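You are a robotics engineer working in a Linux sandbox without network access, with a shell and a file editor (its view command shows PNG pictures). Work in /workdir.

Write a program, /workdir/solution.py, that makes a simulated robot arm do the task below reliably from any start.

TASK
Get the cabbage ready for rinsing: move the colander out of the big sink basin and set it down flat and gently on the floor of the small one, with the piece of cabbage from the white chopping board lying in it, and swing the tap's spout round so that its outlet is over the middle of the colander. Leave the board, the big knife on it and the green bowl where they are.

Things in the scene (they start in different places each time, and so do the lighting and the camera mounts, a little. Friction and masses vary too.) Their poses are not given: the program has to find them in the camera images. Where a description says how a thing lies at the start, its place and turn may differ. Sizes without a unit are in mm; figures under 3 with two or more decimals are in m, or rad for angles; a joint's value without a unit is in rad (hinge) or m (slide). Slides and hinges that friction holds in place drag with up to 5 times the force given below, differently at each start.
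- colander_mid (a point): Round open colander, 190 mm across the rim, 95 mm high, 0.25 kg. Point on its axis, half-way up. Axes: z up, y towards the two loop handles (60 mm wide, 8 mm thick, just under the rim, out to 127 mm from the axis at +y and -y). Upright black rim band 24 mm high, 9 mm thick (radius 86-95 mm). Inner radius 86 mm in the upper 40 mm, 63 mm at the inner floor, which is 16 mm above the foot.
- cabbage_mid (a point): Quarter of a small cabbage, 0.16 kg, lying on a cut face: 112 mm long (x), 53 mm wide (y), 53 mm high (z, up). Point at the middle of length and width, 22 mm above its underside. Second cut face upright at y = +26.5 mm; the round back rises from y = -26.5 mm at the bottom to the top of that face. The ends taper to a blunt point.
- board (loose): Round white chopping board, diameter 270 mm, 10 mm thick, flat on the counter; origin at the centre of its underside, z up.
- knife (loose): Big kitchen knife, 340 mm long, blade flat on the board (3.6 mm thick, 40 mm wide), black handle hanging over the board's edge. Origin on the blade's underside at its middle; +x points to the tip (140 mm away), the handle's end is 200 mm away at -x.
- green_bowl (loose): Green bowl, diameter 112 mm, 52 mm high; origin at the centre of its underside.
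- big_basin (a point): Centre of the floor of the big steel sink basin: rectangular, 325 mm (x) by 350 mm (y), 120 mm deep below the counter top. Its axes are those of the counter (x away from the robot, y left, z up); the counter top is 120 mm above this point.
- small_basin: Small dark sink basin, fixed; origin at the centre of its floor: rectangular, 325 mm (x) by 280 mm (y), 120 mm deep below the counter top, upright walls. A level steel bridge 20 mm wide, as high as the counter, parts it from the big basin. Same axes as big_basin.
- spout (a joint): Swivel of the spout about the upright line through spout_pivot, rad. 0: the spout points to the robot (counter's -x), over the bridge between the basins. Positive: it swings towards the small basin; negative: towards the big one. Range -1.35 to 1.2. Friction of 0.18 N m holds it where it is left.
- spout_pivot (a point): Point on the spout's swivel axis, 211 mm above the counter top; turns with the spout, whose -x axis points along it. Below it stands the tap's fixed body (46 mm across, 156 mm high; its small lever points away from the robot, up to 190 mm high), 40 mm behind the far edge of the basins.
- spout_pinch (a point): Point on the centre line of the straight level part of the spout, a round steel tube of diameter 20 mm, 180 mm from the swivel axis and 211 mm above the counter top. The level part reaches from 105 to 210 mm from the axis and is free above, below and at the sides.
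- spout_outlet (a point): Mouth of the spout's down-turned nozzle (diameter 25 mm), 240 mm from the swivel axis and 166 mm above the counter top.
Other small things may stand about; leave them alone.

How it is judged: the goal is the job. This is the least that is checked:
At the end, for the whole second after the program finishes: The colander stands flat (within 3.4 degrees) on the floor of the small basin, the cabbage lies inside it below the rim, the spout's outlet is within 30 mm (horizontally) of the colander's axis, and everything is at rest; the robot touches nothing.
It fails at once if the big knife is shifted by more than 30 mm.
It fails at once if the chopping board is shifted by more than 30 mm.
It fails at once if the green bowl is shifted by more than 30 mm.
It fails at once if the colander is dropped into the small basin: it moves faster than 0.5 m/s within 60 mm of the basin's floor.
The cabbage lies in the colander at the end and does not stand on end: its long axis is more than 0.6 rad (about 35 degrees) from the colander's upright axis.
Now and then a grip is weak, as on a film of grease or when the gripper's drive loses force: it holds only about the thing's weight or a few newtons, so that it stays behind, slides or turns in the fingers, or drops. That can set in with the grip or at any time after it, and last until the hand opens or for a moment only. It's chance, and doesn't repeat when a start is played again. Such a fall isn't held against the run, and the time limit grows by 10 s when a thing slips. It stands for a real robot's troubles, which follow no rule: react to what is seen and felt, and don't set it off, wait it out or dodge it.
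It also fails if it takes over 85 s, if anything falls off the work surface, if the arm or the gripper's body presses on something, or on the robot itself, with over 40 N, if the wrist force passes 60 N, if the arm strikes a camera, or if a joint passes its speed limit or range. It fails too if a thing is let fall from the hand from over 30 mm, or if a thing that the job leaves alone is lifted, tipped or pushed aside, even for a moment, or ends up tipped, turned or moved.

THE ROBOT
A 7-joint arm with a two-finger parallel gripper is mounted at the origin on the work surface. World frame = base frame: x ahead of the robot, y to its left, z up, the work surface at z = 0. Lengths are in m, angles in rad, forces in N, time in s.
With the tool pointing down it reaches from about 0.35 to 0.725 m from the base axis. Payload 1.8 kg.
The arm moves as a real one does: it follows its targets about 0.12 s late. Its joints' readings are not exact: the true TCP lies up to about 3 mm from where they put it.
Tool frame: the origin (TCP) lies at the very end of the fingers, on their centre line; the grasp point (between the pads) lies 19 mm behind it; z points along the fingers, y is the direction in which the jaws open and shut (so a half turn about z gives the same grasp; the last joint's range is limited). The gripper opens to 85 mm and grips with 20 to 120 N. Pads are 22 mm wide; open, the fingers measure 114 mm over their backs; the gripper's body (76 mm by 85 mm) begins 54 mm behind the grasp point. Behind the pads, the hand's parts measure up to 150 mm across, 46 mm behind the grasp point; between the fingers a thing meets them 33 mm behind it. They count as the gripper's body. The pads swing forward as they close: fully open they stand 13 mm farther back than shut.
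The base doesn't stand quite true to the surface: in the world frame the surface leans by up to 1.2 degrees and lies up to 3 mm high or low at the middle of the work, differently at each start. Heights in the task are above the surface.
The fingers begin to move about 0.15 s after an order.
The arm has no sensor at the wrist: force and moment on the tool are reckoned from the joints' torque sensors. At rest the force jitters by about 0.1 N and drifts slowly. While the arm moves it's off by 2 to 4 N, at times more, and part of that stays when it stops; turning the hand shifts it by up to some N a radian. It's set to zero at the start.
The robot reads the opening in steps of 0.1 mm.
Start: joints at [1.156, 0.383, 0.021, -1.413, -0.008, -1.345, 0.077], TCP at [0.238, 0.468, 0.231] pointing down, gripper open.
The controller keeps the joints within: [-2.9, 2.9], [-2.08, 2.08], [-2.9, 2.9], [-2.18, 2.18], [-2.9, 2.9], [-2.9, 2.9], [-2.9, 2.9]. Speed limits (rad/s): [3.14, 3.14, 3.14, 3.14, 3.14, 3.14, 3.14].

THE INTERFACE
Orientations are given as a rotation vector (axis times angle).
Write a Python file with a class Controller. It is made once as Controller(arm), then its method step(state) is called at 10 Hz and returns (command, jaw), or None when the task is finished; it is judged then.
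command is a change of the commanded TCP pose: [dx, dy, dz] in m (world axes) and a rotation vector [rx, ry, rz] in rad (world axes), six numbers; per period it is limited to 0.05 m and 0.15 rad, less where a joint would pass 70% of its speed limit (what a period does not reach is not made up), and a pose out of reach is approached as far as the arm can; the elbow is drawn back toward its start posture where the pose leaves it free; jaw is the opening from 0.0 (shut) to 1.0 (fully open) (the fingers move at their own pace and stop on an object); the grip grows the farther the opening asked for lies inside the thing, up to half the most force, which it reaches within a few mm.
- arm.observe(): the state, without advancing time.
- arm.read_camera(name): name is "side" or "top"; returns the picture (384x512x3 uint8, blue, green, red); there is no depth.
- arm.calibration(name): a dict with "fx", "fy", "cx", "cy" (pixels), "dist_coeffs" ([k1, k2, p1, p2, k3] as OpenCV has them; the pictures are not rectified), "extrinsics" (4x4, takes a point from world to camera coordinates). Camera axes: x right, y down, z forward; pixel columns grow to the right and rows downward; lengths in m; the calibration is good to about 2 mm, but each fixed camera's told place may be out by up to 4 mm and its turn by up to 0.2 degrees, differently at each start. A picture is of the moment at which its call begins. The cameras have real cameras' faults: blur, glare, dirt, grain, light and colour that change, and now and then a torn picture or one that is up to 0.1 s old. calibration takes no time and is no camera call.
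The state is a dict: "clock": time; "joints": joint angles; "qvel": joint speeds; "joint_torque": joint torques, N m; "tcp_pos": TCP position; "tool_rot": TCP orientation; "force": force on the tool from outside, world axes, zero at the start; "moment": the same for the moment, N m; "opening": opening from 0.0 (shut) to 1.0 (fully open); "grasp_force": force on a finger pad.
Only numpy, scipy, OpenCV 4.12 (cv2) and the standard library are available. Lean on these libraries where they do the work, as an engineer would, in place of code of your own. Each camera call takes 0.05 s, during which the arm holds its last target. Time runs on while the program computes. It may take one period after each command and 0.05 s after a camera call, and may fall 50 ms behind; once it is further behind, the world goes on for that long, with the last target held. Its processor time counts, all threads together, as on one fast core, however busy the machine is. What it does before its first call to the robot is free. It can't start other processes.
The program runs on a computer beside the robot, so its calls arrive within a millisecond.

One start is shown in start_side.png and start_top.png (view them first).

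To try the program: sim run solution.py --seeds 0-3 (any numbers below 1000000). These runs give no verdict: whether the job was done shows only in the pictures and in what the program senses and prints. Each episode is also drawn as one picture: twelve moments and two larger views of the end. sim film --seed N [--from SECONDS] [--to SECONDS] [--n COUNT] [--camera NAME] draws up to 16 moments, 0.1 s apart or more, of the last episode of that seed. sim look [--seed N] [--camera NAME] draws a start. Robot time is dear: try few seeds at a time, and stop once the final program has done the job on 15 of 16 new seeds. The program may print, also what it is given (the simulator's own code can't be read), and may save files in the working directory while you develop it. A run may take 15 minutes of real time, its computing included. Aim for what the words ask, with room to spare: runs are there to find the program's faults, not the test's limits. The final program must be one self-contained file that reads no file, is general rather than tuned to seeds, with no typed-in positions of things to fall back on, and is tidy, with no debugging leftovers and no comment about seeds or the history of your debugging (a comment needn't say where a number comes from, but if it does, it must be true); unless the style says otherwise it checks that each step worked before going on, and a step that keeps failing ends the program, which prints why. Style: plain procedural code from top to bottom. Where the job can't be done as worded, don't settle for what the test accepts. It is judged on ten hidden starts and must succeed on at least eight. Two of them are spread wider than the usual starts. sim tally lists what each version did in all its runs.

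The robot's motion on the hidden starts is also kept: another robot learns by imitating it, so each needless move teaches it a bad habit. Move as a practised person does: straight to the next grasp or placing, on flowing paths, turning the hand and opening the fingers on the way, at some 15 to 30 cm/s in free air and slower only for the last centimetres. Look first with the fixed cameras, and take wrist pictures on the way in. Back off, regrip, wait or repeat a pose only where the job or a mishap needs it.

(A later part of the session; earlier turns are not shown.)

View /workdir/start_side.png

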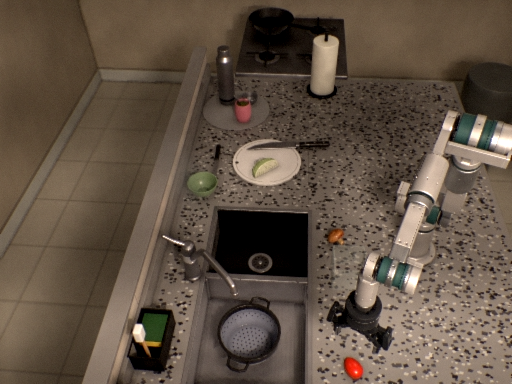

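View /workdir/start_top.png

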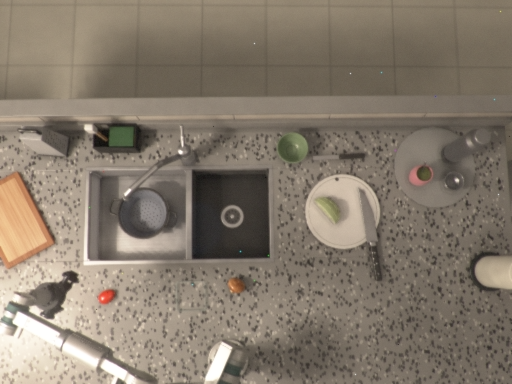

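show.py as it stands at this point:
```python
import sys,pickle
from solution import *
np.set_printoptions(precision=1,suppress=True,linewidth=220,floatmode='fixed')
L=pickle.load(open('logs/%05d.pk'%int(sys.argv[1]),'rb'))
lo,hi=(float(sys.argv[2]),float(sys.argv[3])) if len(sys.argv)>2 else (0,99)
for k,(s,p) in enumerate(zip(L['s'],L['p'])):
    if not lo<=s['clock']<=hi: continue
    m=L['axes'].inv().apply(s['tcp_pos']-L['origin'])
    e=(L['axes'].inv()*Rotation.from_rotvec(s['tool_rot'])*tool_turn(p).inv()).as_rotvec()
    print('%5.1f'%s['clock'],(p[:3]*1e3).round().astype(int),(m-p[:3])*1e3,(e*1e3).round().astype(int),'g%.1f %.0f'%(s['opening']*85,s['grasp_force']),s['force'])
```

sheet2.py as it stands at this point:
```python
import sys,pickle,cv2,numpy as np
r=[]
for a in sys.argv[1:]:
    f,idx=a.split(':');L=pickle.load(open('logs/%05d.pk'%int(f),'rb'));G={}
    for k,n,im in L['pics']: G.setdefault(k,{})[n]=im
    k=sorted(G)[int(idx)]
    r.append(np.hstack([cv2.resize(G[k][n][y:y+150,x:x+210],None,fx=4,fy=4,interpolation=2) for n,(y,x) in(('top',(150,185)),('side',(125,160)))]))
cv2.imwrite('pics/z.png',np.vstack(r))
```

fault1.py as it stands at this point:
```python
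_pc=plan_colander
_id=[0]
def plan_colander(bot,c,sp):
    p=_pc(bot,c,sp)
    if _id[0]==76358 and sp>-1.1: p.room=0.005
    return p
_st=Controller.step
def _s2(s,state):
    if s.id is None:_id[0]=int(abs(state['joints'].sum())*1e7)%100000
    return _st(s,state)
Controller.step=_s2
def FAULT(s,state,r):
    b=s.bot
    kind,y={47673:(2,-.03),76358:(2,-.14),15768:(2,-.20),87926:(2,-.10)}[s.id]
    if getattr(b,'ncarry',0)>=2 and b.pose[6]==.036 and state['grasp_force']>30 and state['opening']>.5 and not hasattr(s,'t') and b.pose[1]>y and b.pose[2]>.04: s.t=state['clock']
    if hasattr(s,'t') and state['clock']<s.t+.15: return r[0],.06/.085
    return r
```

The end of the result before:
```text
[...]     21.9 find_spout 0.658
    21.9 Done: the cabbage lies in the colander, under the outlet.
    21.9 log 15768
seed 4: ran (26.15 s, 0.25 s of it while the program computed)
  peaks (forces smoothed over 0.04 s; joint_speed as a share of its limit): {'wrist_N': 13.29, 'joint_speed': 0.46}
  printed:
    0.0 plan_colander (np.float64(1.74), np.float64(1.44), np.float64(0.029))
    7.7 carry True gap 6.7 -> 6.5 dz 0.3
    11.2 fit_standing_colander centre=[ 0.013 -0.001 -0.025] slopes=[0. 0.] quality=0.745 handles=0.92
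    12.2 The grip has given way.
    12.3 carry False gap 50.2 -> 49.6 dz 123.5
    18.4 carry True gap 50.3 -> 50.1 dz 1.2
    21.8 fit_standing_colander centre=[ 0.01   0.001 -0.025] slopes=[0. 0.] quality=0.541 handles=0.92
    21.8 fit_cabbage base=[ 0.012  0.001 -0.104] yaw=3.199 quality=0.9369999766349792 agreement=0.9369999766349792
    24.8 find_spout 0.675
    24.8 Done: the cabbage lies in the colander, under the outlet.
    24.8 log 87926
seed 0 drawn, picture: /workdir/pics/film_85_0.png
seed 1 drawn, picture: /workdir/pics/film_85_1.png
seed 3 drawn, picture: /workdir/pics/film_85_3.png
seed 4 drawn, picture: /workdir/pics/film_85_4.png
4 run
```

```bash
cd /workdir; python3 show.py 47673 11 15.2 | cut -c1-22,50-; echo; python3 show.py 87926 11.2 14.6; sed -i 's/b.pose\[6\]==.036/abs(b.pose[6]-.036)<1e-6/; s/==76358 and sp/==-1 and sp/' fault1.py; cat solution.py devtail.py fault1.py > dev.py; sim run dev.py --seeds 0,1,3,4 | grep -v "^    0.0 f"
```

```text
 11.0 [ -69 -349   11]80.0 0 [-0.6  1.0 -0.3]
 11.2 [ -69 -349   11]] g60.4 0 [-1.0  0.7 -0.6]
 11.3 [ -69 -349   11]] g57.0 2 [-2.0  1.1  3.9]
 11.4 [ -69 -349   11]] g53.9 6 [ 0.6  0.5 11.2]
 11.5 [ -69 -349   11]] g51.9 9 [-0.3  1.4 12.0]
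 11.6 [ -69 -349   11]] g51.0 27 [ 0.2  1.2 12.1]
 11.7 [ -69 -349   11]] g50.3 48 [ 0.4  1.1 12.2]
 11.8 [ -69 -349   14]] g50.3 49 [0.1 0.9 8.4]
 11.9 [ -69 -348   25] -3] g50.1 52 [-0.3 -0.1 -3.3]
 12.0 [ -67 -343   41]  3] g50.1 51 [-0.7 -0.0 -4.5]
 12.1 [ -64 -331   56] 17] g50.1 51 [ 0.6  0.1 -2.3]
 12.2 [ -60 -312   63] 38] g50.1 51 [-0.7 -0.3 -2.2]
 12.3 [ -55 -290   65] 52] g50.1 51 [-1.1  1.0 -1.4]
 12.4 [ -49 -268   65] 56] g50.1 51 [-1.4 -0.2 -2.4]
 12.5 [ -44 -246   65] 56] g50.1 51 [ 2.2 -0.1 -1.7]
 12.6 [ -39 -223   65] 56] g50.1 51 [ 1.8 -0.2 -1.9]
 12.7 [ -33 -201   65] 55] g50.1 51 [ 2.4  0.2 -1.9]
 12.8 [ -28 -179   65] 56] g50.1 51 [ 2.8  0.1 -2.2]
 12.9 [ -22 -156   65] 56] g50.1 51 [ 1.9 -2.1 -1.5]
 13.0 [ -17 -134   65] 56] g50.1 51 [ 3.5 -2.3 -1.1]
 13.1 [ -12 -112   65] 56] g50.1 51 [ 2.9 -1.6 -1.6]
 13.2 [ -6 -89  65] [ ] g50.1 51 [ 2.8 -3.0 -2.0]
 13.3 [ -1 -67  65] [ ] g50.1 51 [ 1.7 -4.2 -2.4]
 13.4 [  4 -45  63] [ ] g50.1 51 [ 0.7 -2.0 -1.5]
 13.5 [  9 -25  55] [ ] g50.1 51 [ 1.6 -1.9 -0.8]
 13.6 [ 13 -11  41] [ ] g50.1 51 [ 3.5 -3.2 -0.8]
 13.7 [14 -4 21] [-2.11 51 [ 4.2 -3.4 -1.3]
 13.8 [15 -1 -1] [ 1.11 51 [ 4.7 -3.2 -0.5]
 13.9 [ 15  -1 -24] [ ] g50.1 51 [ 2.9 -2.4 -0.3]
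 14.0 [ 15  -1 -44] [ ] g50.1 51 [ 3.3 -2.0 -1.3]
 14.1 [ 15  -1 -59] [ ] g50.1 51 [ 2.8 -2.5 -1.4]
 14.2 [ 15  -1 -70] [ ] g50.1 51 [ 3.2 -2.9 -1.5]
 14.3 [ 15  -1 -79] [ ] g50.1 51 [ 2.7 -2.9 -1.3]
 14.4 [ 15  -1 -85] [050.1 51 [ 3.7 -4.0 -1.3]
 14.5 [ 15  -1 -89] [00 62 [ 3.4 -4.1 -1.0]
 14.6 [ 15  -1 -93] [00 62 [ 3.5 -4.6 -1.5]
 14.7 [ 15  -1 -96] [-49.0 62 [ 3.2 -3.9 -2.1]
 14.8 [ 15  -1 -99] [-49.0 63 [ 3.8 -3.3 10.0]
 14.9 [ 15  -1 -94] [-49.0 64 [ 1.4 -2.9 17.0]
 15.0 [ 15  -1 -94] [ 0 63 [ 2.4 -3.2  9.8]
 15.1 [ 15  -1 -94] [ 54.8 0 [ 3.1 -4.2 -1.3]

 11.2 [ -66 -476   11] [-0.0  0.2  1.3] [ 0 -1  2] g80.0 0 [1.0 2.4 1.2]
 11.4 [ -66 -476   11] [-0.0 -0.0  0.5] [-1 -1  1] g60.4 0 [1.2 2.5 3.1]
 11.6 [ -66 -476   11] [ 0.5 -0.3  0.6] [-2 -1  0] g57.0 2 [1.2 2.6 4.8]
 11.7 [ -66 -476   11] [ 1.0 -0.8  1.2] [-3 -2  4] g53.8 3 [2.9 2.4 8.3]
 11.8 [ -66 -476   11] [ 1.2 -1.0  1.6] [-8  3  4] g51.9 10 [ 2.4  2.3 12.2]
 11.8 [ -66 -476   11] [ 1.3 -1.1  1.8] [-9  4  5] g51.0 27 [ 3.1  2.4 12.8]
 11.9 [ -66 -476   11] [ 1.4 -1.1  2.0] [-9  3  6] g50.2 47 [ 3.4  2.3 12.3]
 12.1 [ -66 -476   14] [ 1.0 -1.1 -0.7] [-9  5 13] g49.9 58 [ 3.6  2.1 11.8]
 12.2 [ -66 -475   25] [  0.6  -0.5 -11.6] [0 1 7] g51.8 7 [ 3.9  1.5 -0.1]
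 12.2 [ -66 -475   25] [-2.8  0.4 -6.6] [3 8 1] g49.6 62 [ 2.0  2.8 -1.6]
 12.3 [ -66 -475   25] [-2.3  2.5 -4.1] [ 8  7 -1] g49.6 62 [ 2.6  2.8 -1.5]
 12.4 [ -66 -475   24] [-1.5  2.1 -2.1] [6 4 0] g49.6 62 [ 2.6  3.1 -2.0]
 12.6 [ -66 -475   22] [-1.4  0.9  0.3] [3 3 0] g49.6 62 [ 2.6  3.3 -1.9]
 12.7 [ -66 -475   20] [-0.4  0.1  2.9] [1 0 0] g49.6 62 [ 2.6  3.6 -1.4]
 12.8 [ -66 -475   16] [ 0.2 -0.2  5.2] [-1 -2  0] g49.6 62 [ 2.1  3.2 -1.1]
 12.8 [ -66 -475   13] [ 0.4 -0.6  6.9] [-3 -4  1] g49.6 62 [ 2.2  2.7 -0.7]
 12.9 [ -66 -475   12] [ 0.3 -0.6  5.7] [-3 -3  1] g49.6 62 [ 1.7  2.5 -0.4]
 13.1 [ -66 -475   11] [ 0.1 -0.4  4.5] [-2 -2 -1] g49.6 62 [2.5 2.5 4.5]
 13.2 [ -66 -475   11] [ 0.2 -0.4  4.4] [-3 -1  0] g49.6 63 [1.4 4.1 8.8]
 13.2 [ -66 -475   11] [ 0.6 -0.5  2.5] [-4 -2  5] g55.5 0 [2.1 1.9 1.3]
 13.3 [ -66 -475   11] [ 0.2 -1.1  1.0] [-4 -2  3] g69.7 0 [2.2 2.7 1.9]
 13.4 [ -66 -475   11] [-0.1 -1.1  0.7] [-3 -2  2] g79.8 0 [2.4 2.7 1.7]
 13.6 [ -66 -475   11] [ 0.1 -0.4  0.4] [-2 -2  1] g80.0 0 [2.3 2.5 1.3]
 13.7 [ -66 -475   11] [-0.2 -0.4  0.2] [-1 -1  1] g74.4 0 [2.5 2.7 1.6]
 13.8 [ -66 -475   11] [-0.2 -0.1 -0.0] [0 0 1] g60.4 0 [2.5 2.6 1.4]
 13.8 [ -66 -475   11] [-0.2 -0.6  0.6] [-3  1  4] g57.0 3 [2.4 3.3 7.2]
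 13.9 [ -66 -475   11] [ 0.5 -1.1  1.1] [-4 -2  3] g53.8 4 [3.1 3.3 9.8]
 14.1 [ -66 -475   11] [ 0.5 -1.1  1.6] [-7  3  2] g51.9 11 [ 3.3  2.2 14.2]
 14.2 [ -66 -475   11] [ 0.7 -1.2  1.8] [-10   5   3] g51.0 27 [ 3.5  1.9 14.9]
 14.2 [ -66 -475   11] [ 0.7 -1.3  2.0] [-10   5   3] g50.3 47 [ 4.2  2.1 14.6]
 14.3 [ -66 -475   14] [ 0.7 -1.3 -1.2] [-10   4   3] g50.2 48 [ 3.7  1.9 11.1]
 14.4 [ -66 -475   25] [ -0.1  -0.6 -11.3] [-3  4  9] g50.1 50 [4.4 0.2 1.2]
 14.6 [ -65 -470   41] [ -5.2  -0.9 -23.1] [11 13 10] g50.1 51 [ 2.4  1.5 -2.9]
seed 0: ran (30.56 s, 0.16 s of it while the program computed)
  peaks (forces smoothed over 0.04 s; joint_speed as a share of its limit): {'wrist_N': 13.18, 'joint_speed': 0.46}
  printed:
    0.0 plan_colander (np.float64(1.3), np.float64(1.7), np.float64(0.029))
    4.0 The grip has given way.
    4.2 carry False gap 6.7 -> 7.1 dz 11.0
    6.6 The grip has given way.
    6.8 carry False gap 6.7 -> 7.2 dz 11.6
    13.2 carry True gap 6.7 -> 6.6 dz 0.2
    16.3 fit_standing_colander centre=[ 0.015 -0.002 -0.025] slopes=[0. 0.] quality=0.712 handles=2.2
    18.9 The grip has given way.
    19.1 carry False gap 50.3 -> 54.2 dz 147.7
    22.8 fit_standing_colander centre=[ 0.018  0.    -0.025] slopes=[0. 0.] quality=0.666 handles=2.22
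    22.8 fit_cabbage base=[ 0.009  0.034 -0.104] yaw=3.633 quality=0.9259999990463257 agreement=0.9259999990463257
    29.2 find_spout 0.683
    29.2 Done: the cabbage lies in the colander, under the outlet.
    29.2 log 47673
seed 1: ran (24.53 s, 0.13 s of it while the program computed)
  peaks (forces smoothed over 0.04 s; joint_speed as a share of its limit): {'wrist_N': 11.42, 'joint_speed': 0.29}
  printed:
    0.0 plan_colander (np.float64(1.46), np.float64(0.92), np.float64(0.026))
    4.1 The grip has given way.
    4.3 carry False gap 6.6 -> 6.1 dz 97.8
    13.4 carry True gap 6.6 -> 6.4 dz 0.1
    17.0 fit_standing_colander centre=[ 0.01   0.    -0.025] slopes=[0. 0.] quality=0.732 handles=0.9
    19.4 The grip has given way.
    19.6 carry False gap 50.0 -> 54.2 dz 169.3
    23.1 fit_standing_colander centre=[ 0.026  0.01  -0.025] slopes=[0. 0.] quality=0.755 handles=0.92
    23.1 fit_cabbage base=[-0.109 -0.014  0.   ] yaw=5.657 quality=0.9470000267028809 agreement=0.07599999755620956
    23.1 Stopping: the cabbage is not to be seen in a place from which it could be picked up.
    23.1 log 76358
seed 3: ran (30.47 s, 0.28 s of it while the program computed)
  peaks (forces smoothed over 0.04 s; joint_speed as a share of its limit): {'wrist_N': 12.02, 'joint_speed': 0.51}
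  printed:
    0.0 plan_colander (np.float64(1.74), np.float64(1.44), np.float64(0.022))
    7.6 carry True gap 6.6 -> 6.4 dz -1.2
    11.3 fit_standing_colander centre=[ 0.015  0.003 -0.025] slopes=[0. 0.] quality=0.78 handles=0.92
    13.1 The grip has given way.
    13.3 carry False gap 49.9 -> 54.2 dz 170.4
    16.8 fit_standing_colander centre=[ 0.016  0.003 -0.025] slopes=[0. 0.] quality=0.782 handles=0.92
    16.8 fit_cabbage base=[-0.062 -0.172  0.01 ] yaw=5.586 quality=0.9639999866485596 agreement=0.871999979019165
    16.8 fit_cabbage base=[-0.061 -0.174  0.   ] yaw=5.595 quality=0.9520000219345093 agreement=0.781000018119812
    19.2 fit_standing_colander centre=[ 0.016  0.003 -0.025] slopes=[0. 0.] quality=0.778 handles=0.92
    22.7 carry True gap 47.2 -> 47.0 dz 1.9
    26.0 fit_standing_colander centre=[ 0.015  0.002 -0.025] slopes=[0. 0.] quality=0.725 handles=0.92
    26.0 fit_cabbage base=[ 0.015  0.001 -0.104] yaw=5.456 quality=0.9620000123977661 agreement=0.9620000123977661
    29.1 find_spout 0.66
    29.1 Done: the cabbage lies in the colander, under the outlet.
    29.1 log 15768
seed 4: ran (30.34 s, 0.74 s of it while the program computed)
  peaks (forces smoothed over 0.04 s; joint_speed as a share of its limit): {'wrist_N': 11.36, 'joint_speed': 0.33}
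  printed:
    0.0 plan_colander (np.float64(1.74), np.float64(1.44), np.float64(0.029))
    7.5 carry True gap 6.7 -> 6.5 dz 0.3
    11.1 fit_standing_colander centre=[ 0.012 -0.    -0.025] slopes=[0. 0.] quality=0.738 handles=0.92
    13.9 The grip has given way.
    14.1 carry False gap 50.2 -> 54.2 dz 169.0
    17.7 fit_standing_colander centre=[ 0.033  0.015 -0.025] slopes=[0. 0.] quality=0.665 handles=0.76
    17.7 fit_standing_colander centre=[ 0.033  0.015 -0.025] slopes=[0. 0.] quality=0.635 handles=0.78
    17.7 The colander doesn't stand where it was left.
    18.4 fit_standing_colander centre=[ 0.057  0.395 -0.025] slopes=[0. 0.] quality=0.187 handles=1.0
    18.4 fit_standing_colander centre=[ 0.057  0.395 -0.025] slopes=[0. 0.] quality=0.187 handles=1.0
    18.4 fit_standing_colander centre=[ 0.034  0.015 -0.025] slopes=[0. 0.] quality=0.634 handles=0.78
    18.4 fit_leaning_colander centre=[ 0.036  0.015 -0.023] slopes=[0.042 0.036] quality=0.695 handles=0.78
    18.4 plan_colander (np.float64(1.3), np.float64(1.3), np.float64(0.032))
    25.1 carry True gap 6.7 -> 6.6 dz 0.1
    26.9 fit_cabbage base=[-0.018 -0.447  0.01 ] yaw=7.696 quality=0.3059999942779541 agreement=0.3059999942779541
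    28.9 fit_standing_colander centre=[ 0.012  0.003 -0.025] slopes=[0. 0.] quality=0.678 handles=0.78
    28.9 fit_cabbage base=[-0.019 -0.039 -0.104] yaw=5.902 quality=0.9430000185966492 agreement=0.9430000185966492
    28.9 fit_cabbage base=[-0.033 -0.035  0.   ] yaw=5.663 quality=0.9160000085830688 agreement=0.12300000339746475
    28.9 Stopping: the cabbage is not to be seen in a place from which it could be picked up.
    28.9 log 87926
seed 0 drawn, picture: /workdir/pics/film_89_0.png
seed 1 drawn, picture: /workdir/pics/film_89_1.png
seed 3 drawn, picture: /workdir/pics/film_89_3.png
seed 4 drawn, picture: /workdir/pics/film_89_4.png
4 run
```

```bash
cd /workdir; python3 sheet2.py 47673:-3 76358:-1 87926:-1; python3 show.py 76358 3.4 8
```

View /workdir/pics/z.png

```text
  3.4 [-78 337 -55] [-0.3  0.4  0.4] [ 0 -1 -6] g6.9 27 [-0.5  4.0  1.0]
  3.5 [-78 337 -55] [-0.3  0.3  0.5] [ 0 -1 -6] g6.6 46 [-0.2  4.2  0.7]
  3.6 [-78 337 -52] [-0.4  0.0 -2.7] [ 0  0 -3] g6.4 59 [ 0.6  4.4 -0.3]
  3.7 [-78 337 -41] [ -1.9  -1.6 -12.3] [-5  5  5] g6.4 59 [ 1.7  4.4 -3.6]
  3.8 [-78 337 -22] [ -7.6  -3.7 -23.2] [-10  20  -6] g6.4 59 [-1.5  3.2 -7.1]
  3.9 [-78 337   0] [ -5.0  -2.9 -27.2] [-9 13 -1] g6.4 59 [ 2.0  3.5 -2.8]
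  4.0 [-79 337  23] [ -4.6  -2.2 -28.4] [-8 13  0] g6.4 59 [-0.3  3.4 -3.6]
  4.1 [-79 337  46] [ -4.5  -1.3 -28.6] [-7 13  1] g7.0 20 [ 1.3  2.4 -3.8]
  4.2 [-79 337  46] [-3.9 -0.8 -8.9] [-5  9  3] g6.1 63 [ 1.1  2.0 -2.5]
  4.3 [-79 337  46] [-3.5 -0.6 -3.3] [-4  7  2] g6.1 64 [ 0.3  2.4 -3.3]
  4.4 [-79 337  46] [-3.6  0.1 -1.8] [-2  8  0] g6.1 63 [-0.2  2.7 -4.2]
  4.5 [-79 337  44] [-2.6 -0.3  0.2] [-3  5  1] g6.1 63 [ 0.0  2.2 -4.2]
  4.6 [-79 337  41] [-1.7  0.5  3.0] [ 0  3 -1] g6.1 63 [-0.5  2.1 -3.7]
  4.7 [-79 337  38] [0.3 1.3 6.4] [ 3 -3  0] g6.1 64 [-0.7  2.2 -3.1]
  4.8 [-79 337  34] [1.5 2.3 7.5] [ 5 -6  0] g6.1 64 [ 0.2  2.8 -1.8]
  4.9 [-79 337  31] [1.0 1.8 6.6] [ 4 -4  0] g6.1 64 [ 0.0  1.9 -1.8]
  5.0 [-79 337  27] [0.3 1.3 5.5] [ 3 -2 -1] g6.1 64 [ 0.7  1.7 -1.3]
  5.1 [-79 337  24] [0.2 0.6 4.9] [ 1 -1 -1] g6.1 64 [ 1.1  2.3 -0.8]
  5.2 [-79 337  20] [0.2 0.2 4.5] [ 0 -1 -1] g6.1 64 [ 1.1  3.4 -0.4]
  5.3 [-79 337  17] [0.0 0.1 4.3] [ 0  0 -1] g6.1 64 [ 0.8  3.5 -0.5]
  5.4 [-79 337  13] [ 0.1 -0.1  4.2] [ 0  0 -1] g6.1 64 [ 0.8  2.3 -0.1]
  5.5 [-79 337  10] [ 0.0 -0.2  4.1] [ 0  0 -1] g6.1 64 [ 1.1  2.8 -0.1]
  5.6 [-79 337   6] [ 0.1 -0.3  4.1] [ 0  0 -2] g6.1 64 [ 0.2  2.4 -0.1]
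  5.7 [-79 337   3] [ 0.2 -0.4  4.1] [ 0  0 -2] g6.1 64 [0.0 2.6 0.1]
  5.8 [-79 337  -1] [ 0.2 -0.5  4.1] [ 0  0 -2] g6.1 64 [ 0.3  2.0 -0.2]
  5.9 [-79 337  -4] [ 0.2 -0.5  4.1] [ 0  0 -2] g6.1 64 [-0.2  2.5 -0.3]
  6.0 [-79 337  -8] [-0.0 -0.2  4.1] [ 0  0 -1] g6.1 64 [-0.6  2.0 -0.2]
  6.1 [-79 337 -11] [-0.1 -0.0  4.1] [ 0  0 -1] g6.1 64 [-0.3  2.4 -0.9]
  6.2 [-79 337 -15] [-0.2  0.1  4.1] [0 0 0] g6.1 64 [-0.9  2.7 -0.9]
  6.3 [-79 337 -18] [-0.2 -0.0  4.1] [ 0  0 -1] g6.1 64 [-1.6  3.0 -1.2]
  6.4 [-79 337 -22] [-0.2  0.0  4.1] [ 0  0 -1] g6.1 64 [-1.4  3.1 -1.3]
  6.5 [-79 337 -25] [-0.3  0.1  4.1] [ 0  0 -1] g6.1 64 [-0.3  2.6 -1.4]
  6.6 [-79 337 -29] [-0.3  0.1  4.1] [ 0  0 -1] g6.1 64 [ 0.7  3.0 -1.3]
  6.7 [-79 337 -32] [-0.3  0.1  4.1] [ 0  0 -1] g6.1 64 [ 0.3  2.9 -1.1]
  6.8 [-79 337 -36] [-0.3  0.1  4.1] [ 0  0 -1] g6.1 64 [ 0.6  3.4 -1.2]
  6.9 [-79 337 -39] [-0.3  0.1  4.1] [ 0  0 -1] g6.1 64 [ 1.5  3.5 -1.4]
  7.0 [-79 337 -43] [-0.3  0.1  4.1] [ 0  0 -1] g6.1 64 [ 2.1  3.0 -1.2]
  7.1 [-79 337 -46] [-0.3  0.1  4.1] [ 0  0 -1] g6.1 64 [ 1.4  2.4 -0.8]
  7.2 [-79 337 -50] [-0.3  0.1  4.0] [ 0  0 -1] g6.1 64 [ 1.3  2.1 -1.2]
  7.3 [-79 337 -53] [1.2 0.3 4.8] [-1 -4 -8] g6.1 65 [-0.3  3.2  6.4]
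  7.4 [-77 337 -45] [-0.5 -0.3 -3.4] [-1 -5 -6] g6.1 65 [-1.4  2.7 10.5]
  7.5 [-77 337 -45] [-0.8 -1.4 -3.1] [-5 -2  6] g6.1 64 [-0.1  2.7  5.5]
  7.6 [-77 337 -45] [-0.8 -1.6 -2.9] [-6 -2  9] g6.1 64 [0.8 2.2 3.8]
  7.7 [-77 337 -45] [-0.7 -1.4 -2.6] [-5 -1  6] g6.1 64 [1.4 1.7 2.2]
  7.8 [-77 337 -45] [-0.9 -0.8 -2.0] [-2  1  1] g6.1 64 [1.5 1.6 1.3]
  7.9 [-77 337 -45] [-1.8  0.1 -1.5] [ 1  3 -3] g12.0 0 [0.8 1.5 1.1]
```

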